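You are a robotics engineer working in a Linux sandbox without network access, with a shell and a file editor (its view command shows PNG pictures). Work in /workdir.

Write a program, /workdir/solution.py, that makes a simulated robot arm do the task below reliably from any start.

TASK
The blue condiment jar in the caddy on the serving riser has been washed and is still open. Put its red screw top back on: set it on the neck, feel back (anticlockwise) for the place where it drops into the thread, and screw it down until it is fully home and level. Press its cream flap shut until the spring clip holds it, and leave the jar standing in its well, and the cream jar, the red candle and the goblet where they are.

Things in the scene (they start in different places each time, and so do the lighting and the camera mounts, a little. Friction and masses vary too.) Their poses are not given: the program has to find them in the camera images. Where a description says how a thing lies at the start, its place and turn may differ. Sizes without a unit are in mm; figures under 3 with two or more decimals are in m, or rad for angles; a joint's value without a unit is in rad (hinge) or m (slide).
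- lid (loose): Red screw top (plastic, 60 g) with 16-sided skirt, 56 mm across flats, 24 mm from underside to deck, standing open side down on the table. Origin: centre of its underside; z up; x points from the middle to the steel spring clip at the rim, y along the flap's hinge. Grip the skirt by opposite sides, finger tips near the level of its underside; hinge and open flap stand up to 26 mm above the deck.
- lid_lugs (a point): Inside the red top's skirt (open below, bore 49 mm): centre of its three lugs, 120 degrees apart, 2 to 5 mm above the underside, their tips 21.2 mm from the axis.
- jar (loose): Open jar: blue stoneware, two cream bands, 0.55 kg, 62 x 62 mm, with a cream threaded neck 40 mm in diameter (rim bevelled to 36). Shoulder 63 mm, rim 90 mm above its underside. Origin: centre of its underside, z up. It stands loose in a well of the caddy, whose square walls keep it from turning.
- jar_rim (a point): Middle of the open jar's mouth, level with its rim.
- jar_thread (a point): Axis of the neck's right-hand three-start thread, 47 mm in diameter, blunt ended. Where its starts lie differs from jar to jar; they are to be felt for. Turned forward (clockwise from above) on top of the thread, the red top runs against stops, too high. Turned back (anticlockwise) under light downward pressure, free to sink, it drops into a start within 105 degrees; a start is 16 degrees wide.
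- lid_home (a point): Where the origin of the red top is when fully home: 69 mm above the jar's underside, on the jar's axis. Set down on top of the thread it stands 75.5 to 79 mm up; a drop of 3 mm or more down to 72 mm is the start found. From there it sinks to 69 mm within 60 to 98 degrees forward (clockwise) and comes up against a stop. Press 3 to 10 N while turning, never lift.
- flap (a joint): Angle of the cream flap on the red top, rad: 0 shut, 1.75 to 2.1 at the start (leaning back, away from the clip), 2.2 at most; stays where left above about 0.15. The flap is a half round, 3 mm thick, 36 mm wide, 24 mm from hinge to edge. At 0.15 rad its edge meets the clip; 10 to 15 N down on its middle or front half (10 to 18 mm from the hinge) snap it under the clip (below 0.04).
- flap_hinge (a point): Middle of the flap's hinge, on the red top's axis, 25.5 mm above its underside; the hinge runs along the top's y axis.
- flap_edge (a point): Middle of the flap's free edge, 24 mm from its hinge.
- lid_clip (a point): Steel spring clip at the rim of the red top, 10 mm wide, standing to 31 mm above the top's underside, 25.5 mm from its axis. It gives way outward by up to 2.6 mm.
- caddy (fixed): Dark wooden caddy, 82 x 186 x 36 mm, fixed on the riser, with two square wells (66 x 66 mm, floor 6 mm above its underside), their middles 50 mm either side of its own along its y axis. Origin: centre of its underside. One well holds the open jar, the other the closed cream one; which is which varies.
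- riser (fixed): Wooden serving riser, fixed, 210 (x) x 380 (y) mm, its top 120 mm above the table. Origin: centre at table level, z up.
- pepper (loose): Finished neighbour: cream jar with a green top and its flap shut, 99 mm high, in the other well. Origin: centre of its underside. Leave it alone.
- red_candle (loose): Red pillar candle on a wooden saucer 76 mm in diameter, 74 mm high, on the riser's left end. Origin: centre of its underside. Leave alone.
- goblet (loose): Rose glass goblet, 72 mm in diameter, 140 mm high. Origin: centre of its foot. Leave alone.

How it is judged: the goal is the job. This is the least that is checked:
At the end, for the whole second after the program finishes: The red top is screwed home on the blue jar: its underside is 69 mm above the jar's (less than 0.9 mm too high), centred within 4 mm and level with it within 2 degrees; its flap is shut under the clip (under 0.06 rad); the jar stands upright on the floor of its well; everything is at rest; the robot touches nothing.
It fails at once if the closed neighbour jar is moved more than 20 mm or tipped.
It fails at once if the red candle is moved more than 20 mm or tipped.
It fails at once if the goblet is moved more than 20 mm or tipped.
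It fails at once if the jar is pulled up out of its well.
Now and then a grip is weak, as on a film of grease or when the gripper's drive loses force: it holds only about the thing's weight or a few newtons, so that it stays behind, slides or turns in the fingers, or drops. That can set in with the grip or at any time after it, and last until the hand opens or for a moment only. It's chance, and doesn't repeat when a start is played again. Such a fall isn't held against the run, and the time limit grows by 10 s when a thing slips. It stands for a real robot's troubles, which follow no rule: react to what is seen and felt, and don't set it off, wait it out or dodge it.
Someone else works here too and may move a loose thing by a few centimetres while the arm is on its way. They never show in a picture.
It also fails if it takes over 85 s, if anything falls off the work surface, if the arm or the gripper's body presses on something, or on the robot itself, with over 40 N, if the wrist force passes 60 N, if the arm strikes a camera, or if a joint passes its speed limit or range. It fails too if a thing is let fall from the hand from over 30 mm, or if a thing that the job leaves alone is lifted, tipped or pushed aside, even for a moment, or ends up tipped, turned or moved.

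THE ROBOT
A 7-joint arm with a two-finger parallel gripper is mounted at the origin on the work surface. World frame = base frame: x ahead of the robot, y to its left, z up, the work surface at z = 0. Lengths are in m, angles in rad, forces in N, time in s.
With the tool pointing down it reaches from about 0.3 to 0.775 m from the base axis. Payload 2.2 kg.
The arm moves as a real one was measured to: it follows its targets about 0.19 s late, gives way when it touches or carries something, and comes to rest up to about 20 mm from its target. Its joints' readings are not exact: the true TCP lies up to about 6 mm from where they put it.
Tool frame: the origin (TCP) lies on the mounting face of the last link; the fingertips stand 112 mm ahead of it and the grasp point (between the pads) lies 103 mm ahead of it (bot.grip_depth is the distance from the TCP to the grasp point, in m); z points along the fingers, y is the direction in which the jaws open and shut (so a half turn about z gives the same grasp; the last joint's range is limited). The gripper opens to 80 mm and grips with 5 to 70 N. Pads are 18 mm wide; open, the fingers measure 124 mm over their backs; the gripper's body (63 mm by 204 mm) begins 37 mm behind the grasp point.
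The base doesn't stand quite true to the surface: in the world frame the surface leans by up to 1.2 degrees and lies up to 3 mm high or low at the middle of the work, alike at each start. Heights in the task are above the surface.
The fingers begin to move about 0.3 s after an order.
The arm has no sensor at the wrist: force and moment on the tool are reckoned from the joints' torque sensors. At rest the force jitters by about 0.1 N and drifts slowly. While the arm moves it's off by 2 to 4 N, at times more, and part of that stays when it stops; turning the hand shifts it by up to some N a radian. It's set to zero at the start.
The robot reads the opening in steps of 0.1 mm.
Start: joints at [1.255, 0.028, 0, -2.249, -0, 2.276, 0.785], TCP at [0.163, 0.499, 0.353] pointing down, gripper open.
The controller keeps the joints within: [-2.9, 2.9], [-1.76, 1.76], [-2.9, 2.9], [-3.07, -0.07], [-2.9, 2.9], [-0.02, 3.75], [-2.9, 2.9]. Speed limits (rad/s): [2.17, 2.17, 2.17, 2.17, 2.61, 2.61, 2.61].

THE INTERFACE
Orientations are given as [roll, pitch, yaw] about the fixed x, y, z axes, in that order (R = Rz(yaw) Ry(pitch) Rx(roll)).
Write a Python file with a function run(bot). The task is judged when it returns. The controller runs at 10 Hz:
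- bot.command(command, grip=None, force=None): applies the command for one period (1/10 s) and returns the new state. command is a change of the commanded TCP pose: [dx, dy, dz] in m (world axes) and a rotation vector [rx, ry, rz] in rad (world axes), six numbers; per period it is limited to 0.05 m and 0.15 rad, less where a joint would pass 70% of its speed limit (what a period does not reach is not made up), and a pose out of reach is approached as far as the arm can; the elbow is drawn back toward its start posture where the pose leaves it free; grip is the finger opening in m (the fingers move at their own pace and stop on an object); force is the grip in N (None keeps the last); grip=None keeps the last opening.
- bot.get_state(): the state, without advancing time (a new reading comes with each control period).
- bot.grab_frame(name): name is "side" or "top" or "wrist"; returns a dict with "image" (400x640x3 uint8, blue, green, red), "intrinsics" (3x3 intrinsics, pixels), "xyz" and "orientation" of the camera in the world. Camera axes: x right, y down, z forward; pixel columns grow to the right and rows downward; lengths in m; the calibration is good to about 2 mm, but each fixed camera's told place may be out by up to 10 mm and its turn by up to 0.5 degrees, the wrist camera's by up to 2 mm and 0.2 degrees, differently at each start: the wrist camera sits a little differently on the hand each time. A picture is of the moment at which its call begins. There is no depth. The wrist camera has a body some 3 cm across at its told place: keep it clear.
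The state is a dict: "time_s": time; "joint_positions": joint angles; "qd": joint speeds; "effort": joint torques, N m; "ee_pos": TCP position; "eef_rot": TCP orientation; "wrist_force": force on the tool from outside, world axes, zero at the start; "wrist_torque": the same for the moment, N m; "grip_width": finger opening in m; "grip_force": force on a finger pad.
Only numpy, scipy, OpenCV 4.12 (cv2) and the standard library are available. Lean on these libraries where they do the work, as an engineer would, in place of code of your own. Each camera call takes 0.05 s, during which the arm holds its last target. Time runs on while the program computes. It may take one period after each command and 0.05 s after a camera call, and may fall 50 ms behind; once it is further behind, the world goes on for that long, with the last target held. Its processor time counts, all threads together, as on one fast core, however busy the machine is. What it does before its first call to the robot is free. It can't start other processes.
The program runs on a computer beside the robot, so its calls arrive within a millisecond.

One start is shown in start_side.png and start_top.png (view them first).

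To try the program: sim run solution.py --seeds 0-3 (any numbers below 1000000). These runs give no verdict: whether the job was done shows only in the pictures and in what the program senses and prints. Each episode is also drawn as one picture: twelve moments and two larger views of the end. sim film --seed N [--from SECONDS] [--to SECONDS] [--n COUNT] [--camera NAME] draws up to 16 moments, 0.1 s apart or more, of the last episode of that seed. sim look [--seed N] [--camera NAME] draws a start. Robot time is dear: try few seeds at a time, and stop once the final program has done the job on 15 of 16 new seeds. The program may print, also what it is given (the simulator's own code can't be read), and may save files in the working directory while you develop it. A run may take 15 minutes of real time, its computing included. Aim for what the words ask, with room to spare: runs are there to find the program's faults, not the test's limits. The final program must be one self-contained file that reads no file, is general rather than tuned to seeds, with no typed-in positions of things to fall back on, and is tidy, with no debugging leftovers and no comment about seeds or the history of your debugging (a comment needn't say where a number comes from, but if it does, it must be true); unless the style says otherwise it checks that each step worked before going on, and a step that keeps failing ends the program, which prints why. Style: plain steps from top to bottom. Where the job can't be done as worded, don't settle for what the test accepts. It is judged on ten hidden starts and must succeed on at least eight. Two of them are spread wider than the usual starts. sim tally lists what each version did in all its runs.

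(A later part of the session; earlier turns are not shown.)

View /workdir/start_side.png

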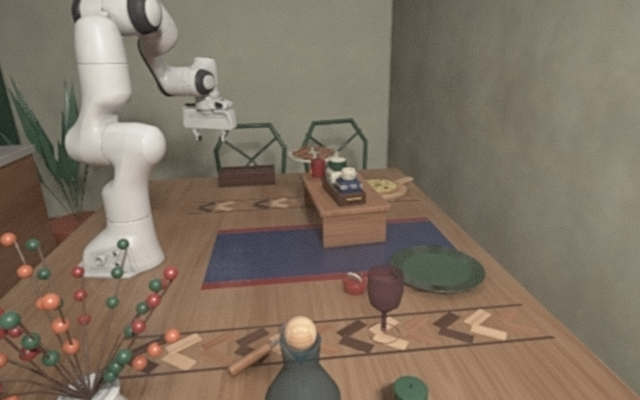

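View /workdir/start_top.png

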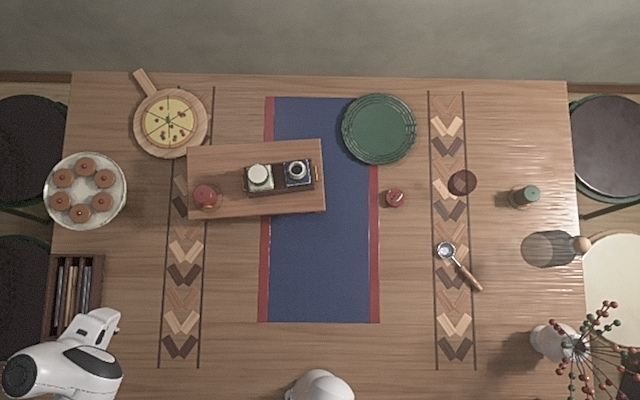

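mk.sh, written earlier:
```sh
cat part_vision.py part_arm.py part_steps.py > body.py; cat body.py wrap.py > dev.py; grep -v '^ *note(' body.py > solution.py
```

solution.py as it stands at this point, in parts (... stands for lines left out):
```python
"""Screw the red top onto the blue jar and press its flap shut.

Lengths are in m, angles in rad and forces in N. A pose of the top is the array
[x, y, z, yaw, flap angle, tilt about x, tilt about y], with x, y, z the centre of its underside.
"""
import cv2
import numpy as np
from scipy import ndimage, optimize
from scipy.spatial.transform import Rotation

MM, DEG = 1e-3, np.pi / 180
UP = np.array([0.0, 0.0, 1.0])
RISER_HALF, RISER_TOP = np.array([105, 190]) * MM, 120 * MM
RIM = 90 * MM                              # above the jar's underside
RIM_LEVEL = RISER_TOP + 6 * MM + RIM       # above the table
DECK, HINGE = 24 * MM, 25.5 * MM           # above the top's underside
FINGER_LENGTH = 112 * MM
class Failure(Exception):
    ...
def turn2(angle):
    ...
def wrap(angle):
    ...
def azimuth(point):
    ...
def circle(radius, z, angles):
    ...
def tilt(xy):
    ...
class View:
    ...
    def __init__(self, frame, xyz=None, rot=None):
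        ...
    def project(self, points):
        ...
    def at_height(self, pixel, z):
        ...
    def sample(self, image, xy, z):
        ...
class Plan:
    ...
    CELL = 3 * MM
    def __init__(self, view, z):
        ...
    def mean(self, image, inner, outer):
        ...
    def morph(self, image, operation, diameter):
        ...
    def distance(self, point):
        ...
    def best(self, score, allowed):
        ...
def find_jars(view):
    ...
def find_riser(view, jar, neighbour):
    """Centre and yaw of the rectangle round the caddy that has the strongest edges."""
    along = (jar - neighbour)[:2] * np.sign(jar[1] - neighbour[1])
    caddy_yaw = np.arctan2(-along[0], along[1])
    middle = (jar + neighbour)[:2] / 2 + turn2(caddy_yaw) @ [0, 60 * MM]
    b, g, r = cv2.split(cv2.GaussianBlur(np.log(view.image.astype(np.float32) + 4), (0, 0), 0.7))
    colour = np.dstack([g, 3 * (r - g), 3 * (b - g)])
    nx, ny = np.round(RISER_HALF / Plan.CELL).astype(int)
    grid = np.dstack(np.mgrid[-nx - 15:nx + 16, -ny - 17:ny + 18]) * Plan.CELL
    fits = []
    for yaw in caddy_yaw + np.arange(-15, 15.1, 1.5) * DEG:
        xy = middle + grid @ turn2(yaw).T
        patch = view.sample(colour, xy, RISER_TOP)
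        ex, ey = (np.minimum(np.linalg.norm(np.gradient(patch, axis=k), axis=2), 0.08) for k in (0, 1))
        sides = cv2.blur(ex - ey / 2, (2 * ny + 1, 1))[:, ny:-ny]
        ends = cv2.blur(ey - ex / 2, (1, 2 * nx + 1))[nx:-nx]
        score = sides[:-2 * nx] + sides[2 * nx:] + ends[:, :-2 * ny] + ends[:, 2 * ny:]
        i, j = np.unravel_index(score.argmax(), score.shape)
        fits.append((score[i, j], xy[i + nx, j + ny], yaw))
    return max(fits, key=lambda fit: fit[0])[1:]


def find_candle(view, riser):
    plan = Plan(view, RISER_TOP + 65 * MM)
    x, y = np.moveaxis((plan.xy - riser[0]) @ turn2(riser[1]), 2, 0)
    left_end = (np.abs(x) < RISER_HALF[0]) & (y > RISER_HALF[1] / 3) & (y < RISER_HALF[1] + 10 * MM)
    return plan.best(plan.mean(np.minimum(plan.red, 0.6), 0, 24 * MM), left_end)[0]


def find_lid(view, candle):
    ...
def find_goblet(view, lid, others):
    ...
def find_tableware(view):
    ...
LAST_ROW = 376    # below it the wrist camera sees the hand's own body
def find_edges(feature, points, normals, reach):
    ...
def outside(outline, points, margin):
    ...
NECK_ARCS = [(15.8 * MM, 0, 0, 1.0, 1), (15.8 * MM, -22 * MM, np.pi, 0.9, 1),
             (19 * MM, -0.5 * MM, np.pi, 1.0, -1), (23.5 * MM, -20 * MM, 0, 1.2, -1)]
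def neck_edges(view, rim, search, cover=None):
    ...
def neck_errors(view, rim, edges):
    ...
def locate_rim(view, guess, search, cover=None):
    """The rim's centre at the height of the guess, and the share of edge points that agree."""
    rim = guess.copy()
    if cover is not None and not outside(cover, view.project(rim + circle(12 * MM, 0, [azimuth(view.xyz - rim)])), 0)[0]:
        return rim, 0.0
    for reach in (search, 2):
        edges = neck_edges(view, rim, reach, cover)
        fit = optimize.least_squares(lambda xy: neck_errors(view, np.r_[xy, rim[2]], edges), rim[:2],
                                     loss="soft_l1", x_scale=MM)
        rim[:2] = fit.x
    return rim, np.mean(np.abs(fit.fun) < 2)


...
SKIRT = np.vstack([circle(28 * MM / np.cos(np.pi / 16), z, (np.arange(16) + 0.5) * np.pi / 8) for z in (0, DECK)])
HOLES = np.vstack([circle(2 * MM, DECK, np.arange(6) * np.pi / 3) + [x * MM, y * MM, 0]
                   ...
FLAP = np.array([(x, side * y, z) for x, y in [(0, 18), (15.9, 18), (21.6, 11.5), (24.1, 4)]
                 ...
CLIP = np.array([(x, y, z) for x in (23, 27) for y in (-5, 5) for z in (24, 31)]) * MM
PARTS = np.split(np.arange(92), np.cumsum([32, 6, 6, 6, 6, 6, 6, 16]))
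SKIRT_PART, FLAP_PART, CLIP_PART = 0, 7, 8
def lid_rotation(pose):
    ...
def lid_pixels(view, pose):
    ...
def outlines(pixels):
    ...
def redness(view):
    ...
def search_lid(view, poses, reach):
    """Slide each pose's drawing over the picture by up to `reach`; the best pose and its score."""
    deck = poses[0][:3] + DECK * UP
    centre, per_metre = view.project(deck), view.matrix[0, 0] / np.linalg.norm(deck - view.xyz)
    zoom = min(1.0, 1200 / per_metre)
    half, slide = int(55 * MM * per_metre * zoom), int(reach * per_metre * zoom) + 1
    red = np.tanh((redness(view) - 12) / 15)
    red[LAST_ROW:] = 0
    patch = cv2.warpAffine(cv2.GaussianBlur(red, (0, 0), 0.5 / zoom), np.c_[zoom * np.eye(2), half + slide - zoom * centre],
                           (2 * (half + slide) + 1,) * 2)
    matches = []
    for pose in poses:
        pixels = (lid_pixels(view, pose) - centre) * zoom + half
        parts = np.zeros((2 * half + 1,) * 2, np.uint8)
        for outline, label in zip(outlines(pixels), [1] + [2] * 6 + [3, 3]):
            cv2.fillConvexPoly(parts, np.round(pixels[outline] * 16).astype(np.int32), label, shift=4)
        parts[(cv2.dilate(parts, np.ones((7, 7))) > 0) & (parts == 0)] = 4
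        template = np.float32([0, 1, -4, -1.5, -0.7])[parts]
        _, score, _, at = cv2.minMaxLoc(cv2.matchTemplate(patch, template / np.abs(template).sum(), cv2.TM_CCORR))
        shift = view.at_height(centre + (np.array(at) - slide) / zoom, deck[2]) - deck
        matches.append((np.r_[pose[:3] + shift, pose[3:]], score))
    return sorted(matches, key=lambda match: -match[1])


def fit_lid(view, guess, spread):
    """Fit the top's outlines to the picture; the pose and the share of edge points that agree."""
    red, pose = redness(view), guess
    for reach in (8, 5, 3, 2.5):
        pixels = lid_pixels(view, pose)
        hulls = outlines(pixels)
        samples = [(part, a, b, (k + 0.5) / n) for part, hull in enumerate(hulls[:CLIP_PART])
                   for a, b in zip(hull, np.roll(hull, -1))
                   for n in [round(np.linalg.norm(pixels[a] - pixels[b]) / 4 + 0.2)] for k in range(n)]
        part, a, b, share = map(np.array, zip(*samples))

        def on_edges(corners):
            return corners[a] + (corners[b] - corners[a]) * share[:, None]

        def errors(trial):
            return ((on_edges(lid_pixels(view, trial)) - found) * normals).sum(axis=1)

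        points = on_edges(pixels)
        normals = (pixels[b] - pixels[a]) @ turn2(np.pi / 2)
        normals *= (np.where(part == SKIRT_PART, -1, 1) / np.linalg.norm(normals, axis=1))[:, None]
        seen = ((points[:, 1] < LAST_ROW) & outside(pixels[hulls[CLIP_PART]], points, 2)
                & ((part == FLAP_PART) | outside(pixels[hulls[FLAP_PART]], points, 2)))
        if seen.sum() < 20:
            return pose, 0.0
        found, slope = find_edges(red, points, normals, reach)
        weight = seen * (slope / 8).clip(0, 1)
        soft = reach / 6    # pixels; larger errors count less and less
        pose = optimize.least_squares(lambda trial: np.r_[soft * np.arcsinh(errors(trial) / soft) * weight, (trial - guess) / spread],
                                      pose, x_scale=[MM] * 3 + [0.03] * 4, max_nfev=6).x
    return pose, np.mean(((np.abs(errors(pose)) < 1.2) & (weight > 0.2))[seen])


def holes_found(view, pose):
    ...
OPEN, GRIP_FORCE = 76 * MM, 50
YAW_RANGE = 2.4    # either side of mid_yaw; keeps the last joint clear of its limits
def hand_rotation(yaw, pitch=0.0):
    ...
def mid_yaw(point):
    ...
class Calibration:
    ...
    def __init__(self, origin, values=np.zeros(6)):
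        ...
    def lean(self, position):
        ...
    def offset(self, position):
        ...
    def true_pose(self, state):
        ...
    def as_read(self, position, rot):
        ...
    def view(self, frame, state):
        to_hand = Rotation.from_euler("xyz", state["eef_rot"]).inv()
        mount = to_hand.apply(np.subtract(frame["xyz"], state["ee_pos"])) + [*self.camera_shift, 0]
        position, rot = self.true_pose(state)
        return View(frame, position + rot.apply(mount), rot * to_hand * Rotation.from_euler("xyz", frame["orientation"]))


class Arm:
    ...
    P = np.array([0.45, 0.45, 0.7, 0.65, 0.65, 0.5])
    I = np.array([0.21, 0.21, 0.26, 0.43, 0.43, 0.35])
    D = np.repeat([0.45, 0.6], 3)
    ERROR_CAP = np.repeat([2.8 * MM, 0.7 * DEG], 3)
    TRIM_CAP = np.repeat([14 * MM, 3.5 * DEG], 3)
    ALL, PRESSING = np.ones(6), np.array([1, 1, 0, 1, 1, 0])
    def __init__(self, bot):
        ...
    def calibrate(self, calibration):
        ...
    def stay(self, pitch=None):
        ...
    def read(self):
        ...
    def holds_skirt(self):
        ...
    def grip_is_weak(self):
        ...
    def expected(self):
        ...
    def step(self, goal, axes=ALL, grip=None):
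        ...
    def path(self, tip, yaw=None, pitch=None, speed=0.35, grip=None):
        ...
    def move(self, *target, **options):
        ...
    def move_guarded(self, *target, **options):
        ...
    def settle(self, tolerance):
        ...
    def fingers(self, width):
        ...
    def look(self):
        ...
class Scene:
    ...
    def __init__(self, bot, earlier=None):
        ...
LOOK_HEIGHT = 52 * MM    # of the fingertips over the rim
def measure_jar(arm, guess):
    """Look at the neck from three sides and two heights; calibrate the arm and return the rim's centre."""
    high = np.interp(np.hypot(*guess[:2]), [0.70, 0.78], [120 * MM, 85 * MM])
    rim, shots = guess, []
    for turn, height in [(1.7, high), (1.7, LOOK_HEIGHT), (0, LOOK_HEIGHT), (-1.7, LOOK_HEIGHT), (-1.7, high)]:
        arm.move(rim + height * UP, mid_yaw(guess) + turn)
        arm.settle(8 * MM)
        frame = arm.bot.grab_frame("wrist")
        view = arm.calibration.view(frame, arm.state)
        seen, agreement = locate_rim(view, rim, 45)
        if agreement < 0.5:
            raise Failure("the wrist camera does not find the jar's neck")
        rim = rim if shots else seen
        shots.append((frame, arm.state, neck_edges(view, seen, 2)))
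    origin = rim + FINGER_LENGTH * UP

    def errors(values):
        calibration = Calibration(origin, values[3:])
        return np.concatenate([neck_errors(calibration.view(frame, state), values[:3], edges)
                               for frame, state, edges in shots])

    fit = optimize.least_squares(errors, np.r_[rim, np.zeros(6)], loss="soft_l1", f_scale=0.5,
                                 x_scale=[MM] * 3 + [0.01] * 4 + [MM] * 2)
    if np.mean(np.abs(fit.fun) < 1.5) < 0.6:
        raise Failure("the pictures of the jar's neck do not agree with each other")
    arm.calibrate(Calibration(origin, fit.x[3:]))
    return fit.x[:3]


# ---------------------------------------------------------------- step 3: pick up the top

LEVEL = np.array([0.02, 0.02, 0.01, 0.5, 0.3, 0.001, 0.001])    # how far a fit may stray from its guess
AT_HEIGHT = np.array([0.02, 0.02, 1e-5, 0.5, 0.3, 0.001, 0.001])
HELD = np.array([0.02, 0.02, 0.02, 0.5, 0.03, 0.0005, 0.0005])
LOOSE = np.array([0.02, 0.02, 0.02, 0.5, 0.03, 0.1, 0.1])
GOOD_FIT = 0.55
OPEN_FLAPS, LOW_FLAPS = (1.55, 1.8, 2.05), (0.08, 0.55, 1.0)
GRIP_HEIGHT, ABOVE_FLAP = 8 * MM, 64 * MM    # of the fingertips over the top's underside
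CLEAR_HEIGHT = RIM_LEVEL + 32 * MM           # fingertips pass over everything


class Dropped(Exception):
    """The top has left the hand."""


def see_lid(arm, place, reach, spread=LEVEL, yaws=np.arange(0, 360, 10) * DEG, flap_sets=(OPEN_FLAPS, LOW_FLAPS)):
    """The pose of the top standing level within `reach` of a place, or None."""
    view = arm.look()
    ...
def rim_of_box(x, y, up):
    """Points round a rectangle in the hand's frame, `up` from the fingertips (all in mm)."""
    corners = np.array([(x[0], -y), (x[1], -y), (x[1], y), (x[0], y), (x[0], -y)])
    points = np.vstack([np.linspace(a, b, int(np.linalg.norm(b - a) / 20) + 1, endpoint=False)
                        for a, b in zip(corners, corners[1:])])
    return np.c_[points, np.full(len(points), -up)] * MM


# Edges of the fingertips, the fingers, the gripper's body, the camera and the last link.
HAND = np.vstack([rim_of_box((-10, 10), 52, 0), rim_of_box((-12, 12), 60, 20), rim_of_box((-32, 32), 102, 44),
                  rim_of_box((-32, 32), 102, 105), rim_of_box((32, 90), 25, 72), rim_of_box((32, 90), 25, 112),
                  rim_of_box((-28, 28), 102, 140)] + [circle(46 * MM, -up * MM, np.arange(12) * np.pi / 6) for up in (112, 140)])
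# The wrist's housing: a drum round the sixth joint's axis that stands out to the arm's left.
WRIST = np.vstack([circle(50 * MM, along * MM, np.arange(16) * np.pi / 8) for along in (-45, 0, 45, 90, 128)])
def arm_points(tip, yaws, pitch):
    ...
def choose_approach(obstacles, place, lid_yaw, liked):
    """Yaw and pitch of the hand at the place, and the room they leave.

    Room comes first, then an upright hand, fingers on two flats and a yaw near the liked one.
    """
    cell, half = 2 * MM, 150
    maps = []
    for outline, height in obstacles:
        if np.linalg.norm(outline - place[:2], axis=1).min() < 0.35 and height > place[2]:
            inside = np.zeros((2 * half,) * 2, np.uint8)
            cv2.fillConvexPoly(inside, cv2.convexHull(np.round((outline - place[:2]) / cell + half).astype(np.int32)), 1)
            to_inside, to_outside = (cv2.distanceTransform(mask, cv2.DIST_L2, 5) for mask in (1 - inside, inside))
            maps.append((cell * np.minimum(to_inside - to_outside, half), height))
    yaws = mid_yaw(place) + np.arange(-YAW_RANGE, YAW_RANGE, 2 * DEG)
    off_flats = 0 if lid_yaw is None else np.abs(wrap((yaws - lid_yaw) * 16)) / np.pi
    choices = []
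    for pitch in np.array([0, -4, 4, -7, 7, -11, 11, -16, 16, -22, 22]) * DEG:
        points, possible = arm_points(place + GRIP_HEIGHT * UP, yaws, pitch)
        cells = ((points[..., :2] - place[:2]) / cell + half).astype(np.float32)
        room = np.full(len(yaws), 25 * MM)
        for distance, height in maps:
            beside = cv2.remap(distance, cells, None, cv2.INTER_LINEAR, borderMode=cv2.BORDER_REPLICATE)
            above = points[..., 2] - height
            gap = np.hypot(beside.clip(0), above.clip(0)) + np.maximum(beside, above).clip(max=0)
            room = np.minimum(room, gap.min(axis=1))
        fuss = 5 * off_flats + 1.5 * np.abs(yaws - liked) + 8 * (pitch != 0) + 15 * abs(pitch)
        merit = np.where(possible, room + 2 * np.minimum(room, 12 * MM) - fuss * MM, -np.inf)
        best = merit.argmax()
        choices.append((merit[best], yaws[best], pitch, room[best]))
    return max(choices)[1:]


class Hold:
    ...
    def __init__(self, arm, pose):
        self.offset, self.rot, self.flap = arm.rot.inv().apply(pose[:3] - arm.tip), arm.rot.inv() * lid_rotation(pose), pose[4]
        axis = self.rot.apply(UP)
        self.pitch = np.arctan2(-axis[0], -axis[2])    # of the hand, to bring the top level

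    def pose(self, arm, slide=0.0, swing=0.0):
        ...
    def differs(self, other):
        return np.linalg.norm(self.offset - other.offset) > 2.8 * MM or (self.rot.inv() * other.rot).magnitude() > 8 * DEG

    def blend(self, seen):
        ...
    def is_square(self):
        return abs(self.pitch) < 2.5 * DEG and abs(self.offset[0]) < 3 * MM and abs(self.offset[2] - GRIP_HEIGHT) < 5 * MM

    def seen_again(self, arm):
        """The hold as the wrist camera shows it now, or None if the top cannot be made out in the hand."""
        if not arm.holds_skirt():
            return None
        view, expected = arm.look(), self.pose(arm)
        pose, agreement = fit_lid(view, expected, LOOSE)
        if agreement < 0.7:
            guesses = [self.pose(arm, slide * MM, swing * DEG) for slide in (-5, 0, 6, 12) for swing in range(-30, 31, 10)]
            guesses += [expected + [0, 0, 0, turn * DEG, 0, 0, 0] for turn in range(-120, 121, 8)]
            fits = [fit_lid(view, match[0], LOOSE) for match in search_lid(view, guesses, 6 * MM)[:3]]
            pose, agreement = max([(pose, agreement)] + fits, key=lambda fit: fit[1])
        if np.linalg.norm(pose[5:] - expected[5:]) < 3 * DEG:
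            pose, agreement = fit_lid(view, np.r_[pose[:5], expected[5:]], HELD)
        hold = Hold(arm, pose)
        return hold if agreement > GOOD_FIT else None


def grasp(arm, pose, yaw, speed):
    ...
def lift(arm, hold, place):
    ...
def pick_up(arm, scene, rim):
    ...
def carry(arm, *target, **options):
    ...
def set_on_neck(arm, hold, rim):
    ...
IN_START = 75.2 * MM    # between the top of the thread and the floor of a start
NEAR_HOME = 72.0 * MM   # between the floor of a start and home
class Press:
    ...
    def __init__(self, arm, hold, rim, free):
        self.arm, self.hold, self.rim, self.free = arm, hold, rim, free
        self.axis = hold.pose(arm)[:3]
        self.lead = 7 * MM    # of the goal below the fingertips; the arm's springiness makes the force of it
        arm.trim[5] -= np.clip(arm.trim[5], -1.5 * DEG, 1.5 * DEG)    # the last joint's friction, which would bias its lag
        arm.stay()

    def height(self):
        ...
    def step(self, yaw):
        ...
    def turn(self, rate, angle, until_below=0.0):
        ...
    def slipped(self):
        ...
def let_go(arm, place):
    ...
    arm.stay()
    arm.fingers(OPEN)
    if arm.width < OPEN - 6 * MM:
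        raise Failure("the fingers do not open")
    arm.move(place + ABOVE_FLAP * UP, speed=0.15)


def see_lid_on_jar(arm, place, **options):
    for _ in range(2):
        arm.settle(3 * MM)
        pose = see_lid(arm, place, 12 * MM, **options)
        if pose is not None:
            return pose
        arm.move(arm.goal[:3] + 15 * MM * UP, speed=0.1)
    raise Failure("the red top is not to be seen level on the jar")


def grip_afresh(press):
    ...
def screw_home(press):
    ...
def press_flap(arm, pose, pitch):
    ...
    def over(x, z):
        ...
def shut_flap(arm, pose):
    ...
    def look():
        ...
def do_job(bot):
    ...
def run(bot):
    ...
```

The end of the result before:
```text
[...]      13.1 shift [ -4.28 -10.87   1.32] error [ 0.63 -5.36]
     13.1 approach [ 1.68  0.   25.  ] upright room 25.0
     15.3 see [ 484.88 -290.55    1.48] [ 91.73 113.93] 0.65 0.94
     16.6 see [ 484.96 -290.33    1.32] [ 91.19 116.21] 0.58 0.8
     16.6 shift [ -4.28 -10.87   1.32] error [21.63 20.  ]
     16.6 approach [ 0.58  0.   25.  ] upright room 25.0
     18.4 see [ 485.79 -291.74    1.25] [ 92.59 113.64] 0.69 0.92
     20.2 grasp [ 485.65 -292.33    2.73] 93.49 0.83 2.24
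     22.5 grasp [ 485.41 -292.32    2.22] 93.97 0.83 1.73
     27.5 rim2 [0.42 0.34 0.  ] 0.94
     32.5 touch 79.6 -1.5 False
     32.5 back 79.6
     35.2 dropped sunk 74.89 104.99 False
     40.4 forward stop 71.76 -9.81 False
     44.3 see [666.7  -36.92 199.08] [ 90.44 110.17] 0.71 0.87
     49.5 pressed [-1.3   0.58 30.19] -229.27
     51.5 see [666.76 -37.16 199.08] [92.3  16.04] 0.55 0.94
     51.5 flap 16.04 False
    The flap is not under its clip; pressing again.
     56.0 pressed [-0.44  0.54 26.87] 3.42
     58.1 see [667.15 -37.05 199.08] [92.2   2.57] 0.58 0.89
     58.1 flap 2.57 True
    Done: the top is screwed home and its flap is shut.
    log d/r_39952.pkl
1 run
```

```bash
cd /workdir && python3 - <<'E'
import ast,re,collections
s=open('solution.py').read(); t=ast.parse(s)
loads=collections.Counter(n.id for n in ast.walk(t) if isinstance(n,ast.Name) and isinstance(n.ctx,ast.Load))
attrs=collections.Counter(n.attr for n in ast.walk(t) if isinstance(n,ast.Attribute) and isinstance(n.ctx,ast.Load))
for n in ast.walk(t):
    if isinstance(n,(ast.FunctionDef,ast.ClassDef)) and not loads[n.name]+attrs[n.name] and not n.name.startswith('__'): print('unused def',n.name)
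    if isinstance(n,ast.Attribute) and isinstance(n.ctx,ast.Store) and not attrs[n.attr]: print('unused attr',n.attr)
    if isinstance(n,ast.FunctionDef):
        l={m.id for m in ast.walk(n) if isinstance(m,ast.Name) and isinstance(m.ctx,ast.Load)}
        st={m.id for m in ast.walk(n) if isinstance(m,ast.Name) and isinstance(m.ctx,ast.Store)}|{a.arg for a in n.args.args}
        if st-l-{'_','self'}: print(n.name,st-l-{'_','self'})
for n in t.body:
    if isinstance(n,ast.Assign):
        for m in ast.walk(n):
            if isinstance(m,ast.Name) and isinstance(m.ctx,ast.Store) and not loads[m.id]: print('unused const',m.id)
L=s.split('\n'); print(len(L))
for i,l in enumerate(L):
    if len(l)>120: print(i+1,len(l),l.strip()[:70])
print(re.findall(r'.*(?:note|seed|debug).*',s)); print([m.start() for m in re.finditer(r'\n{4,}',s)])
E
grep -n -B3 -A2 -- '# -------' solution.py | head -90
```

```text
unused def run
1023
236 121 if cover is not None and not outside(cover, view.project(rim + circle(
283 124 patch = cv2.warpAffine(cv2.GaussianBlur(red, (0, 0), 0.5 / zoom), np.c
326 134 pose = optimize.least_squares(lambda trial: np.r_[soft * np.arcsinh(er
387 121 return View(frame, position + rot.apply(mount), rot * to_hand * Rotati
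610 129 rim_of_box((-28, 28), 102, 140)] + [circle(46 * MM, -up * MM, np.arang
651 121 cv2.fillConvexPoly(inside, cv2.convexHull(np.round((outline - place[:2
677 127 self.offset, self.rot, self.flap = arm.rot.inv().apply(pose[:3] - arm.
690 122 return np.linalg.norm(self.offset - other.offset) > 2.8 * MM or (self.
699 122 return abs(self.pitch) < 2.5 * DEG and abs(self.offset[0]) < 3 * MM an
708 123 guesses = [self.pose(arm, slide * MM, swing * DEG) for slide in (-5, 0
840 123 arm.trim[5] -= np.clip(arm.trim[5], -1.5 * DEG, 1.5 * DEG)    # the la
[]
[]
42-    return Rotation.from_rotvec([xy[0], xy[1], 0])
43-
44-
45:# ---------------------------------------------------------------- pictures
46-
47-class View:
--
181-    return things
182-
183-
184:# ---------------------------------------------------------------- models fitted to wrist pictures
185-
186-LAST_ROW = 376    # below it the wrist camera sees the hand's own body
--
339-    return np.sum((contrast - 0.22)[outside(pixels[PARTS[FLAP_PART]], centres[:, 0], 2)])
340-
341-
342:# ---------------------------------------------------------------- the arm
343-
344-OPEN, GRIP_FORCE = 76 * MM, 50
--
499-        return self.calibration.view(self.bot.grab_frame("wrist"), self.state)
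500-
501-
502:# ---------------------------------------------------------------- step 1: survey the table from above
503-
504-class Scene:
--
532-            (goblet[:2] + 43 * MM * ring, 146 * MM)]
533-
534-
535:# ---------------------------------------------------------------- step 2: measure the jar and calibrate on it
536-
537-LOOK_HEIGHT = 52 * MM    # of the fingertips over the rim
--
566-    return fit.x[:3]
567-
568-
569:# ---------------------------------------------------------------- step 3: pick up the top
570-
571-LEVEL = np.array([0.02, 0.02, 0.01, 0.5, 0.3, 0.001, 0.001])    # how far a fit may stray from its guess
--
785-    raise Failure("the red top could not be gripped")
786-
787-
788:# ---------------------------------------------------------------- step 4: set it on the neck
789-
790-def carry(arm, *target, **options):
--
823-    raise Failure("the red top does not go over the neck")
824-
825-
826:# ---------------------------------------------------------------- step 5: find the thread and screw it home
827-
828-# Heights of the top's underside over the jar's as the cameras give them, which is about 1.5 mm too high.
--
939-    raise Failure("the red top does not screw home")
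940-
941-
942:# ---------------------------------------------------------------- step 6: shut the flap
943-
944-def press_flap(arm, pose, pitch):
--
990-    raise Failure("the flap does not stay under its clip")
991-
992-
993:# ---------------------------------------------------------------- the job
994-
995-def do_job(bot):
```

```bash
cd /workdir && python3 - <<'E'
def sub(f,pairs):
    s=open(f).read()
    for a,b in pairs:
        assert s.count(a)==1,(f,a,s.count(a))
        s=s.replace(a,b)
    open(f,'w').write(s)
sub('part_vision.py',[
('''"""Screw the red top onto the blue jar and press its flap shut.

''','''"""Screw the red top onto the blue jar and press its flap shut.

The tools come first (pictures, models, the arm), then the six steps in the order in which they are done.
'''),
('''    if cover is not None and not outside(cover, view.project(rim + circle(12 * MM, 0, [azimuth(view.xyz - rim)])), 0)[0]:
''','''    near_side = view.project(rim + circle(12 * MM, 0, [azimuth(view.xyz - rim)]))
    if cover is not None and not outside(cover, near_side, 0)[0]:
'''),
('''    """The rim's centre at the height of the guess, and the share of edge points that agree."""
''','''    """The rim's centre at the height of the guess, and the share of edge points that agree.

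    `cover` holds the pixels of something that may hide part of the neck.
    """
'''),
('''    patch = cv2.warpAffine(cv2.GaussianBlur(red, (0, 0), 0.5 / zoom), np.c_[zoom * np.eye(2), half + slide - zoom * centre],
                           (2 * (half + slide) + 1,) * 2)
''','''    to_patch = np.c_[zoom * np.eye(2), half + slide - zoom * centre]
    patch = cv2.warpAffine(cv2.GaussianBlur(red, (0, 0), 0.5 / zoom), to_patch, (2 * (half + slide) + 1,) * 2)
'''),
('''    """Slide each pose's drawing over the picture by up to `reach`; the best pose and its score."""''',
 '''    """Slide each pose's drawing over the picture by up to `reach`; (pose, score) pairs, the best first."""'''),
('''        template = np.float32([0, 1, -4, -1.5, -0.7])[parts]
''','''        template = np.float32([0, 1, -4, -1.5, -0.7])[parts]    # nothing, skirt, holes, flap and clip, surround
'''),
('''        pose = optimize.least_squares(lambda trial: np.r_[soft * np.arcsinh(errors(trial) / soft) * weight, (trial - guess) / spread],
                                      pose, x_scale=[MM] * 3 + [0.03] * 4, max_nfev=6).x
''','''        pose = optimize.least_squares(
            lambda trial: np.r_[soft * np.arcsinh(errors(trial) / soft) * weight, (trial - guess) / spread],
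            pose, x_scale=[MM] * 3 + [0.03] * 4, max_nfev=6).x
'''),
('''turn2(caddy_yaw) @ [0, 60 * MM]
''','''turn2(caddy_yaw) @ [0, 60 * MM]    # the riser runs on to the left
'''),
('''def find_candle(view, riser):
''','''def find_candle(view, riser):
    """The red candle: the reddest disc on the riser's left end."""
'''),
])
sub('part_arm.py',[
('''        return View(frame, position + rot.apply(mount), rot * to_hand * Rotation.from_euler("xyz", frame["orientation"]))
''','''        camera_rot = rot * to_hand * Rotation.from_euler("xyz", frame["orientation"])
        return View(frame, position + rot.apply(mount), camera_rot)
'''),
])
sub('part_steps.py',[
('''                  rim_of_box((-28, 28), 102, 140)] + [circle(46 * MM, -up * MM, np.arange(12) * np.pi / 6) for up in (112, 140)])
''','''                  rim_of_box((-28, 28), 102, 140)]
                 + [circle(46 * MM, -up * MM, np.arange(12) * np.pi / 6) for up in (112, 140)])
'''),
('''            cv2.fillConvexPoly(inside, cv2.convexHull(np.round((outline - place[:2]) / cell + half).astype(np.int32)), 1)
''','''            corners = np.round((outline - place[:2]) / cell + half).astype(np.int32)
            cv2.fillConvexPoly(inside, cv2.convexHull(corners), 1)
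'''),
('''        self.offset, self.rot, self.flap = arm.rot.inv().apply(pose[:3] - arm.tip), arm.rot.inv() * lid_rotation(pose), pose[4]
''','''        to_hand = arm.rot.inv()
        self.offset, self.rot, self.flap = to_hand.apply(pose[:3] - arm.tip), to_hand * lid_rotation(pose), pose[4]
'''),
('''        return np.linalg.norm(self.offset - other.offset) > 2.8 * MM or (self.rot.inv() * other.rot).magnitude() > 8 * DEG
''','''        turned = (self.rot.inv() * other.rot).magnitude()
        return np.linalg.norm(self.offset - other.offset) > 2.8 * MM or turned > 8 * DEG
'''),
('''        return abs(self.pitch) < 2.5 * DEG and abs(self.offset[0]) < 3 * MM and abs(self.offset[2] - GRIP_HEIGHT) < 5 * MM
''','''        centred = abs(self.offset[0]) < 3 * MM and abs(self.offset[2] - GRIP_HEIGHT) < 5 * MM
        return centred and abs(self.pitch) < 2.5 * DEG
'''),
('''            guesses = [self.pose(arm, slide * MM, swing * DEG) for slide in (-5, 0, 6, 12) for swing in range(-30, 31, 10)]
''','''            guesses = [self.pose(arm, slide * MM, swing * DEG)
                       for slide in (-5, 0, 6, 12) for swing in range(-30, 31, 10)]
'''),
('''        arm.trim[5] -= np.clip(arm.trim[5], -1.5 * DEG, 1.5 * DEG)    # the last joint's friction, which would bias its lag
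''','''        # Trim built up against the last joint's friction would bias the lag by which a stop is felt.
        arm.trim[5] -= np.clip(arm.trim[5], -1.5 * DEG, 1.5 * DEG)
'''),
('''# Heights of the top's underside over the jar's as the cameras give them, which is about 1.5 mm too high.
''','''# Heights of the top's underside over the jar's as the cameras give them, some 1 to 3 mm above the stated ones.
'''),
('''LEVEL = np.array([0.02, 0.02, 0.01, 0.5, 0.3, 0.001, 0.001])    # how far a fit may stray from its guess
''','''# How far a fit may stray from the guessed pose: standing level, level at a known height, in the hand, askew in it.
LEVEL = np.array([0.02, 0.02, 0.01, 0.5, 0.3, 0.001, 0.001])
'''),
('''    """The top has left the hand."""''','''    """The top has left the hand, or is not where it was expected."""'''),
('''def carry(arm, *target, **options):
''','''def carry(arm, *target, **options):
    """Move, watching that the top stays between the fingers."""
'''),
('''def see_lid_on_jar(arm, place, **options):
''','''def see_lid_on_jar(arm, place, **options):
    """The pose of the top on the neck, with a second look from a little higher if need be."""
'''),
])
E
sh mk.sh; awk 'length>120' solution.py; python3 -c "import solution"; sed -n 575,1040p solution.py
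```

```text


# ---------------------------------------------------------------- step 3: pick up the top

# How far a fit may stray from the guessed pose: standing level, level at a known height, in the hand, askew in it.
LEVEL = np.array([0.02, 0.02, 0.01, 0.5, 0.3, 0.001, 0.001])
AT_HEIGHT = np.array([0.02, 0.02, 1e-5, 0.5, 0.3, 0.001, 0.001])
HELD = np.array([0.02, 0.02, 0.02, 0.5, 0.03, 0.0005, 0.0005])
LOOSE = np.array([0.02, 0.02, 0.02, 0.5, 0.03, 0.1, 0.1])
GOOD_FIT = 0.55
OPEN_FLAPS, LOW_FLAPS = (1.55, 1.8, 2.05), (0.08, 0.55, 1.0)
GRIP_HEIGHT, ABOVE_FLAP = 8 * MM, 64 * MM    # of the fingertips over the top's underside
CLEAR_HEIGHT = RIM_LEVEL + 32 * MM           # fingertips pass over everything


class Dropped(Exception):
    """The top has left the hand, or is not where it was expected."""


def see_lid(arm, place, reach, spread=LEVEL, yaws=np.arange(0, 360, 10) * DEG, flap_sets=(OPEN_FLAPS, LOW_FLAPS)):
    """The pose of the top standing level within `reach` of a place, or None."""
    view = arm.look()
    for flaps in flap_sets:
        guess, score = search_lid(view, [np.r_[place, yaw, flap, 0, 0] for yaw in yaws for flap in flaps], reach)[0]
        pose, agreement = fit_lid(view, guess, spread)
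        mirrored = np.r_[pose[:3], pose[3] + np.pi, np.pi - pose[4], pose[5:]]    # has the same outline
        if mirrored[4] < 2.45 and holes_found(view, mirrored) > holes_found(view, pose):
            pose, agreement = fit_lid(view, mirrored, spread)
        if agreement > GOOD_FIT and score > 0.3:
            return pose
    return None


def rim_of_box(x, y, up):
    """Points round a rectangle in the hand's frame, `up` from the fingertips (all in mm)."""
    corners = np.array([(x[0], -y), (x[1], -y), (x[1], y), (x[0], y), (x[0], -y)])
    points = np.vstack([np.linspace(a, b, int(np.linalg.norm(b - a) / 20) + 1, endpoint=False)
                        for a, b in zip(corners, corners[1:])])
    return np.c_[points, np.full(len(points), -up)] * MM


# Edges of the fingertips, the fingers, the gripper's body, the camera and the last link.
HAND = np.vstack([rim_of_box((-10, 10), 52, 0), rim_of_box((-12, 12), 60, 20), rim_of_box((-32, 32), 102, 44),
                  rim_of_box((-32, 32), 102, 105), rim_of_box((32, 90), 25, 72), rim_of_box((32, 90), 25, 112),
                  rim_of_box((-28, 28), 102, 140)]
                 + [circle(46 * MM, -up * MM, np.arange(12) * np.pi / 6) for up in (112, 140)])
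# The wrist's housing: a drum round the sixth joint's axis that stands out to the arm's left.
WRIST = np.vstack([circle(50 * MM, along * MM, np.arange(16) * np.pi / 8) for along in (-45, 0, 45, 90, 128)])


def arm_points(tip, yaws, pitch):
    """For each yaw: points on the hand and the wrist, and whether the wrist can take that posture.

    A lean is first taken up by the elbow and then passed to the wrist, which swings round: both are drawn.
    """
    rot = Rotation.from_euler("xyz", [(np.pi, pitch, yaw) for yaw in yaws]).as_matrix()
    up = -rot[:, :, 2]
    upper_arm, forearm, elbow_offset, shoulder_height = 0.327, 0.393, 0.21, 0.333
    to_elbow, wrists = circle(-1, 0, [azimuth(tip)]), []
    for _ in range(7):
        axis = np.cross(to_elbow, up)
        kink = np.linalg.norm(axis, axis=1)
        axis /= kink[:, None]
        ahead = np.cross(axis, up)
        centre = tip + (FINGER_LENGTH + 0.107) * up - 0.088 * ahead
        wrists.append(centre[:, None] + WRIST @ np.stack([up, ahead, axis], axis=1))
        out, below = np.hypot(*centre[:, :2].T), shoulder_height - centre[:, 2]
        span = np.hypot(out, below)
        bend = np.arccos(((span ** 2 + forearm ** 2 - upper_arm ** 2) / (2 * span * forearm)).clip(-1, 1))
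        slope = np.minimum(np.arctan2(below, out) + bend + elbow_offset, 85 * DEG)
        to_elbow = np.c_[-centre[:, :2] * (np.cos(slope) / out)[:, None], np.sin(slope)]
    swing = wrap(azimuth(ahead.T) - azimuth(tip))
    possible = (kink > 0.27) & (np.abs(swing) < 0.9) & (np.abs(mid_yaw(tip) - yaws + swing) < YAW_RANGE) & (span < 0.7)
    return np.hstack([tip + HAND @ rot.transpose(0, 2, 1), wrists[0], wrists[-1]]), possible | (pitch == 0)


def choose_approach(obstacles, place, lid_yaw, liked):
    """Yaw and pitch of the hand at the place, and the room they leave.

    Room comes first, then an upright hand, fingers on two flats and a yaw near the liked one.
    """
    cell, half = 2 * MM, 150
    maps = []
    for outline, height in obstacles:
        if np.linalg.norm(outline - place[:2], axis=1).min() < 0.35 and height > place[2]:
            inside = np.zeros((2 * half,) * 2, np.uint8)
            corners = np.round((outline - place[:2]) / cell + half).astype(np.int32)
            cv2.fillConvexPoly(inside, cv2.convexHull(corners), 1)
            to_inside, to_outside = (cv2.distanceTransform(mask, cv2.DIST_L2, 5) for mask in (1 - inside, inside))
            maps.append((cell * np.minimum(to_inside - to_outside, half), height))
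    yaws = mid_yaw(place) + np.arange(-YAW_RANGE, YAW_RANGE, 2 * DEG)
    off_flats = 0 if lid_yaw is None else np.abs(wrap((yaws - lid_yaw) * 16)) / np.pi
    choices = []
    for pitch in np.array([0, -4, 4, -7, 7, -11, 11, -16, 16, -22, 22]) * DEG:
        points, possible = arm_points(place + GRIP_HEIGHT * UP, yaws, pitch)
        cells = ((points[..., :2] - place[:2]) / cell + half).astype(np.float32)
        room = np.full(len(yaws), 25 * MM)
        for distance, height in maps:
            beside = cv2.remap(distance, cells, None, cv2.INTER_LINEAR, borderMode=cv2.BORDER_REPLICATE)
            above = points[..., 2] - height
            gap = np.hypot(beside.clip(0), above.clip(0)) + np.maximum(beside, above).clip(max=0)
            room = np.minimum(room, gap.min(axis=1))
        fuss = 5 * off_flats + 1.5 * np.abs(yaws - liked) + 8 * (pitch != 0) + 15 * abs(pitch)
        merit = np.where(possible, room + 2 * np.minimum(room, 12 * MM) - fuss * MM, -np.inf)
        best = merit.argmax()
        choices.append((merit[best], yaws[best], pitch, room[best]))
    return max(choices)[1:]


class Hold:
    """Where the top sits in the hand."""

    def __init__(self, arm, pose):
        to_hand = arm.rot.inv()
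        self.offset, self.rot, self.flap = to_hand.apply(pose[:3] - arm.tip), to_hand * lid_rotation(pose), pose[4]
        axis = self.rot.apply(UP)
        self.pitch = np.arctan2(-axis[0], -axis[2])    # of the hand, to bring the top level

    def pose(self, arm, slide=0.0, swing=0.0):
        """The top's pose, were it to slide along the fingers and swing between the pads by so much."""
        pads, swung = -9 * MM * UP, Rotation.from_rotvec([0, swing, 0])
        rot = arm.rot * swung * self.rot
        level = Rotation.align_vectors([rot.apply(UP)], [UP])[0]
        place = arm.tip + arm.rot.apply(pads + swung.apply(self.offset + slide * UP - pads))
        return np.r_[place, (level.inv() * rot).as_rotvec()[2], self.flap, level.as_rotvec()[:2]]

    def differs(self, other):
        turned = (self.rot.inv() * other.rot).magnitude()
        return np.linalg.norm(self.offset - other.offset) > 2.8 * MM or turned > 8 * DEG

    def blend(self, seen):
        """A later sighting of the hold: averaged in, or taken as it is if the top has moved."""
        if not seen.differs(self):
            seen.offset = (seen.offset + self.offset) / 2
        return seen

    def is_square(self):
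        centred = abs(self.offset[0]) < 3 * MM and abs(self.offset[2] - GRIP_HEIGHT) < 5 * MM
        return centred and abs(self.pitch) < 2.5 * DEG

    def seen_again(self, arm):
        """The hold as the wrist camera shows it now, or None if the top cannot be made out in the hand."""
        if not arm.holds_skirt():
            return None
        view, expected = arm.look(), self.pose(arm)
        pose, agreement = fit_lid(view, expected, LOOSE)
        if agreement < 0.7:
            guesses = [self.pose(arm, slide * MM, swing * DEG)
                       for slide in (-5, 0, 6, 12) for swing in range(-30, 31, 10)]
            guesses += [expected + [0, 0, 0, turn * DEG, 0, 0, 0] for turn in range(-120, 121, 8)]
            fits = [fit_lid(view, match[0], LOOSE) for match in search_lid(view, guesses, 6 * MM)[:3]]
            pose, agreement = max([(pose, agreement)] + fits, key=lambda fit: fit[1])
        if np.linalg.norm(pose[5:] - expected[5:]) < 3 * DEG:
            pose, agreement = fit_lid(view, np.r_[pose[:5], expected[5:]], HELD)
        hold = Hold(arm, pose)
        return hold if agreement > GOOD_FIT else None


def grasp(arm, pose, yaw, speed):
    """From above the flap, go down round the skirt and close; the hold, or None with the hand open."""
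    for _ in range(3):
        if not arm.move_guarded(pose[:3] + GRIP_HEIGHT * UP, yaw, speed=speed):
            return None
        arm.settle(1.2 * MM)
        pose, agreement = fit_lid(arm.look(), pose, HELD)
        miss = np.linalg.norm(pose[:3] + GRIP_HEIGHT * UP - arm.tip)
        if agreement < 0.4 or miss > 9 * MM:
            return None
        if miss < 2 * MM:
            break
    arm.fingers(0)
    hold = Hold(arm, pose).seen_again(arm)
    if hold is None:
        arm.fingers(OPEN)
    return hold


def lift(arm, hold, place):
    """Raise the top clear of everything; if the grip fails on the way, put it back, open and return False."""
    arm.move(arm.goal[:3] + 22 * MM * UP, speed=0.07)
    arm.settle(12 * MM)
    lifted = hold.seen_again(arm)
    if lifted and not lifted.differs(hold) and not arm.grip_is_weak():
        if not any(arm.grip_is_weak() for _ in arm.path(np.r_[arm.goal[:2], CLEAR_HEIGHT + 22 * MM])):
            return True
    print("The grip on the top is failing; taking it again.")
    if all(arm.holds_skirt() for _ in arm.path(np.r_[arm.goal[:2], place[2] + 30 * MM], speed=0.25)):
        arm.move_guarded(place + GRIP_HEIGHT * UP, speed=0.06)
        arm.settle(3 * MM)
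    arm.stay()
    arm.fingers(OPEN)
    return False


def pick_up(arm, scene, rim):
    """Find the top with the wrist camera, grip it and lift it; the hold."""
    shift = rim - scene.jar    # from the overhead camera's places to the arm's
    place = scene.lid + shift
    obstacles = [(outline + shift[:2], height + shift[2]) for outline, height in scene.obstacles]
    yaw = choose_approach(obstacles, place, None, mid_yaw(rim) - 0.8)[0]
    for attempt in range(4):
        arm.move(np.r_[place[:2], max(CLEAR_HEIGHT, place[2] + 0.15)], yaw, 0.0, grip=OPEN)
        arm.settle(8 * MM)
        pose = see_lid(arm, place, 80 * MM, spread=AT_HEIGHT)
        if pose is None:
            raise Dropped
        error = (pose[:3] - place)[:2]
        if attempt == 0 and np.linalg.norm(error) < 14 * MM:    # not moved: the shift at table level is this much more
            obstacles = [(outline + error * (1 - height / rim[2]), height) for outline, height in obstacles]
        place = pose[:3]
        yaw, pitch, room = choose_approach(obstacles, place, pose[3], yaw)
        if room < -4 * MM:
            raise Failure("there is no room for the hand round the red top")
        arm.move(np.r_[place[:2], arm.goal[2]], yaw, pitch)
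        reached = arm.move_guarded(place + (ABOVE_FLAP + 5 * MM) * UP, speed=0.3 if room > 20 * MM else 0.13)
        for _ in range(2 if reached else 0):
            arm.settle(3 * MM)
            pose = see_lid(arm, place, 50 * MM)
            if pose is None or np.linalg.norm((pose[:3] - place)[:2]) > max(room / 2, 6 * MM):
                break
            hold = grasp(arm, pose, yaw, 0.09 if room > 10 * MM else 0.045)
            if hold and lift(arm, hold, pose[:3]):
                return hold
            arm.move(np.r_[arm.goal[:2], place[2] + ABOVE_FLAP], speed=0.15)
        arm.move(np.r_[arm.goal[:2], max(CLEAR_HEIGHT, arm.goal[2])])
    raise Failure("the red top could not be gripped")


# ---------------------------------------------------------------- step 4: set it on the neck

def carry(arm, *target, **options):
    """Move, watching that the top stays between the fingers."""
    for _ in arm.path(*target, **options):
        if not arm.holds_skirt():
            raise Dropped


def set_on_neck(arm, hold, rim):
    """Carry the top over and lower it until it rests on the thread; the press that keeps it there."""
    yaw = mid_yaw(rim) if abs(arm.goal[4]) < 8 * DEG else azimuth(rim) - np.sign(arm.goal[4]) * np.pi / 2
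    for _ in range(3):
        carry(arm, rim + LOOK_HEIGHT * UP, yaw)
        arm.settle(2 * MM)
        hold = hold.blend(hold.seen_again(arm) or hold)
        if abs(arm.goal[4]) < 8 * DEG:    # seen as in step 2, the neck shows whether the jar has shifted in its well
            view = arm.look()
            centre, agreement = locate_rim(view, rim, 12, lid_pixels(view, hold.pose(arm)))
            rim = centre if agreement > 0.6 else rim
        pitch = 0.0 if abs(hold.pitch) < 2.5 * DEG else hold.pitch
        carry(arm, rim + 6 * MM * UP - hand_rotation(yaw, pitch).apply(hold.offset), pitch=pitch, speed=0.07)
        arm.settle(1 * MM)
        pushes = [arm.push]
        while arm.push - np.median(pushes[:6]) < 3.5 and len(pushes) < 25:
            arm.step(arm.goal - [0, 0, 1.6 * MM, 0, 0])
            pushes.append(arm.push)
            if not arm.holds_skirt():
                raise Dropped
        press = Press(arm, hold, rim, np.median(pushes[:6]))
        slipped = press.slipped()
        if press.height() < 84.5 * MM:
            return grip_afresh(press) if slipped or not hold.is_square() else press
        print("The top caught on the rim; setting it down again.")
        hold = press.hold
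        arm.stay()
    raise Failure("the red top does not go over the neck")


# ---------------------------------------------------------------- step 5: find the thread and screw it home

# Heights of the top's underside over the jar's as the cameras give them, some 1 to 3 mm above the stated ones.
IN_START = 75.2 * MM    # between the top of the thread and the floor of a start
NEAR_HOME = 72.0 * MM   # between the floor of a start and home


class Press:
    """Keeps the top on the jar's axis under 3 to 10 N, free to rise and sink, while the hand turns."""

    def __init__(self, arm, hold, rim, free):
        self.arm, self.hold, self.rim, self.free = arm, hold, rim, free
        self.axis = hold.pose(arm)[:3]
        self.lead = 7 * MM    # of the goal below the fingertips; the arm's springiness makes the force of it
        # Trim built up against the last joint's friction would bias the lag by which a stop is felt.
        arm.trim[5] -= np.clip(arm.trim[5], -1.5 * DEG, 1.5 * DEG)
        arm.stay()

    def height(self):
        return self.hold.pose(self.arm)[2] - self.rim[2] + RIM

    def step(self, yaw):
        arm = self.arm
        force = arm.push - self.free
        self.lead = np.clip(self.lead + 0.5 * MM * (np.clip(force, 4.5, 7) - force), 0, 18 * MM)
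        self.axis += 0.1 * (self.hold.pose(arm)[:3] - self.axis)    # gives way sideways to the jar in its well
        tip = self.axis - hand_rotation(arm.yaw, arm.goal[4]).apply(self.hold.offset)
        arm.step(np.r_[tip[:2], arm.tip[2] - self.lead, yaw, arm.goal[4]], arm.PRESSING)

    def turn(self, rate, angle, until_below=0.0):
        """Turn by up to `angle`; says what ended it: "sunk", "stop", "weak" or "free"."""
        arm, way = self.arm, np.sign(rate)
        end = np.clip(arm.yaw + way * angle, mid_yaw(self.rim) - YAW_RANGE, mid_yaw(self.rim) + YAW_RANGE)
        while way * (end - arm.yaw) > 0:
            if self.height() < until_below:
                return "sunk"
            self.step(arm.goal[3] + rate / 10)
            if arm.grip_is_weak():
                return "weak"
            if way * (arm.expected()[3] - arm.yaw) > 3 * DEG:    # about 1 N m
                return "stop"
        return "free"

    def slipped(self):
        """Stop turning and check that the top still sits firmly in the hand as it did."""
        yaw = self.arm.yaw
        for _ in range(4):
            self.step(yaw)
        seen = self.hold.seen_again(self.arm)
        moved = seen is None or seen.differs(self.hold)
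        if moved and seen:
            self.hold = seen
        return moved or self.arm.grip_is_weak()


def let_go(arm, place):
    """Open the hand on the jar and rise above the flap."""
    arm.stay()
    arm.fingers(OPEN)
    if arm.width < OPEN - 6 * MM:
        raise Failure("the fingers do not open")
    arm.move(place + ABOVE_FLAP * UP, speed=0.15)


def see_lid_on_jar(arm, place, **options):
    """The pose of the top on the neck, with a second look from a little higher if need be."""
    for _ in range(2):
        arm.settle(3 * MM)
        pose = see_lid(arm, place, 12 * MM, **options)
        if pose is not None:
            return pose
        arm.move(arm.goal[:3] + 15 * MM * UP, speed=0.1)
    raise Failure("the red top is not to be seen level on the jar")


def grip_afresh(press):
    """Leave the top on the neck and take it again, square, with the wrist in the middle of its range."""
    arm, rim = press.arm, press.rim
    place = rim + (75 * MM - RIM) * UP
    for _ in range(3):
        print("Gripping the top afresh on the jar.")
        let_go(arm, place)
        arm.move(arm.goal[:3], mid_yaw(rim), 0.0)
        pose = see_lid_on_jar(arm, place)
        hold = grasp(arm, pose, mid_yaw(rim) + wrap((pose[3] - mid_yaw(rim)) * 16) / 16, 0.09)
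        if hold:
            press = Press(arm, hold, rim, press.free)
            if not press.slipped():
                return press
    raise Failure("the red top could not be gripped on the jar")


def screw_home(press):
    """Feel back for a thread start, then turn forward to the stop; the top's pose at home."""
    in_start, in_thread = IN_START, False
    for _ in range(5):
        if not in_thread:
            ended = press.turn(32 * DEG, 130 * DEG, in_start)
            slipped = press.slipped()
            if slipped or ended in ("weak", "free"):
                press = grip_afresh(press)
                continue
            in_thread = True
        start = press.height()
        ended = press.turn(-35 * DEG, 45 * DEG) if start > NEAR_HOME else "free"
        if ended == "free":
            ended = press.turn(-22 * DEG, 85 * DEG)
        slipped = press.slipped()
        if slipped or ended != "stop":
            press = grip_afresh(press)
        elif press.height() < NEAR_HOME or press.height() < min(start - 2 * MM, NEAR_HOME + 1.5 * MM):
            return press.hold.pose(press.arm)
        else:
            print("The top came up against a stop too high; feeling back again.")
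            in_start, in_thread = min(IN_START, press.height() - 1.5 * MM), False
    raise Failure("the red top does not screw home")


# ---------------------------------------------------------------- step 6: shut the flap

def press_flap(arm, pose, pitch):
    """Sweep the flap over with the closed fingertips and press it down; whether it was felt to snap."""

    def over(x, z):
        return pose[:3] + lid_rotation(pose).apply([x * MM, 0, z * MM])

    behind = -32 if pose[4] > 0.5 else 7
    arm.move(over(behind, 62), pitch=pitch, speed=0.07, grip=0)
    arm.fingers(0)
    arm.move(over(behind, 39), speed=0.1)
    arm.settle(4 * MM)
    arm.move(over(7, 38), speed=0.06)    # the fingertips' leading edge is now 16 mm from the hinge
    arm.settle(1.5 * MM)
    free, on_clip = arm.push, None
    while arm.push - free < 19 and arm.tip[2] - arm.goal[2] < 60 * MM:
        arm.step(arm.goal - [0, 0, (2 if arm.push - free < 3 else 3.5) * MM, 0, 0], arm.PRESSING)
        if on_clip is None and arm.push - free > 6:
            on_clip = arm.tip[2]
    arm.step(arm.goal, arm.PRESSING)
    snapped = on_clip is not None and on_clip - arm.tip[2] > 2 * MM
    for z in np.linspace(arm.goal[2], arm.tip[2], 5)[1:]:
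        arm.step(np.r_[arm.goal[:2], z, arm.goal[3:]], arm.PRESSING)
    arm.stay()
    arm.move(over(0, 58), pitch=0.0, speed=0.1, grip=OPEN)
    arm.fingers(OPEN)
    return snapped


def shut_flap(arm, pose):
    """Let go of the top, then press its flap until the camera shows it under the clip."""
    let_go(arm, pose[:3])
    middle = mid_yaw(pose)
    yaws = middle + wrap(pose[3] - middle) + np.array([-np.pi, 0, np.pi])
    arm.move(arm.goal[:3], min(yaws[np.abs(yaws - middle) < YAW_RANGE], key=lambda yaw: abs(yaw - arm.yaw)))

    def look():
        return see_lid_on_jar(arm, pose[:3], yaws=pose[3] + np.arange(-30, 31, 10) * DEG,
                              flap_sets=[LOW_FLAPS + OPEN_FLAPS], spread=AT_HEIGHT)

    pose = look()
    for _ in range(3):
        snapped = press_flap(arm, pose, 8 * DEG * np.cos(arm.yaw - pose[3]))    # tipped onto the leading edge
        pose = look()
        if pose[4] < (0.14 if snapped else 0.09):    # resting on the clip it stands at 0.15
            return
        print("The flap is not under its clip; pressing again.")
    raise Failure("the flap does not stay under its clip")


# ---------------------------------------------------------------- the job

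def do_job(bot):
    arm = Arm(bot)
    aside = arm.goal.copy()
    scene = Scene(bot)
    rim = measure_jar(arm, scene.jar)
    for _ in range(3):
        try:
            hold = pick_up(arm, scene, rim)
            press = set_on_neck(arm, hold, rim)
            break
        except Dropped:
            print("Lost the top; moving aside to look for it.")
            arm.stay()
            arm.move(np.r_[arm.goal[:2], max(arm.goal[2], CLEAR_HEIGHT + 30 * MM)], grip=OPEN)
            arm.move(np.r_[aside[:2], arm.goal[2]], aside[3], 0.0, speed=0.45)
            scene = Scene(bot, scene)
    else:
        raise Failure("the red top was lost three times, or does not lie open side down")
    pose = screw_home(press)
    shut_flap(arm, pose)


def run(bot):
    try:
        do_job(bot)
        print("Done: the top is screwed home and its flap is shut.")
    except Failure as failure:
        print("Stopped:", failure)
```

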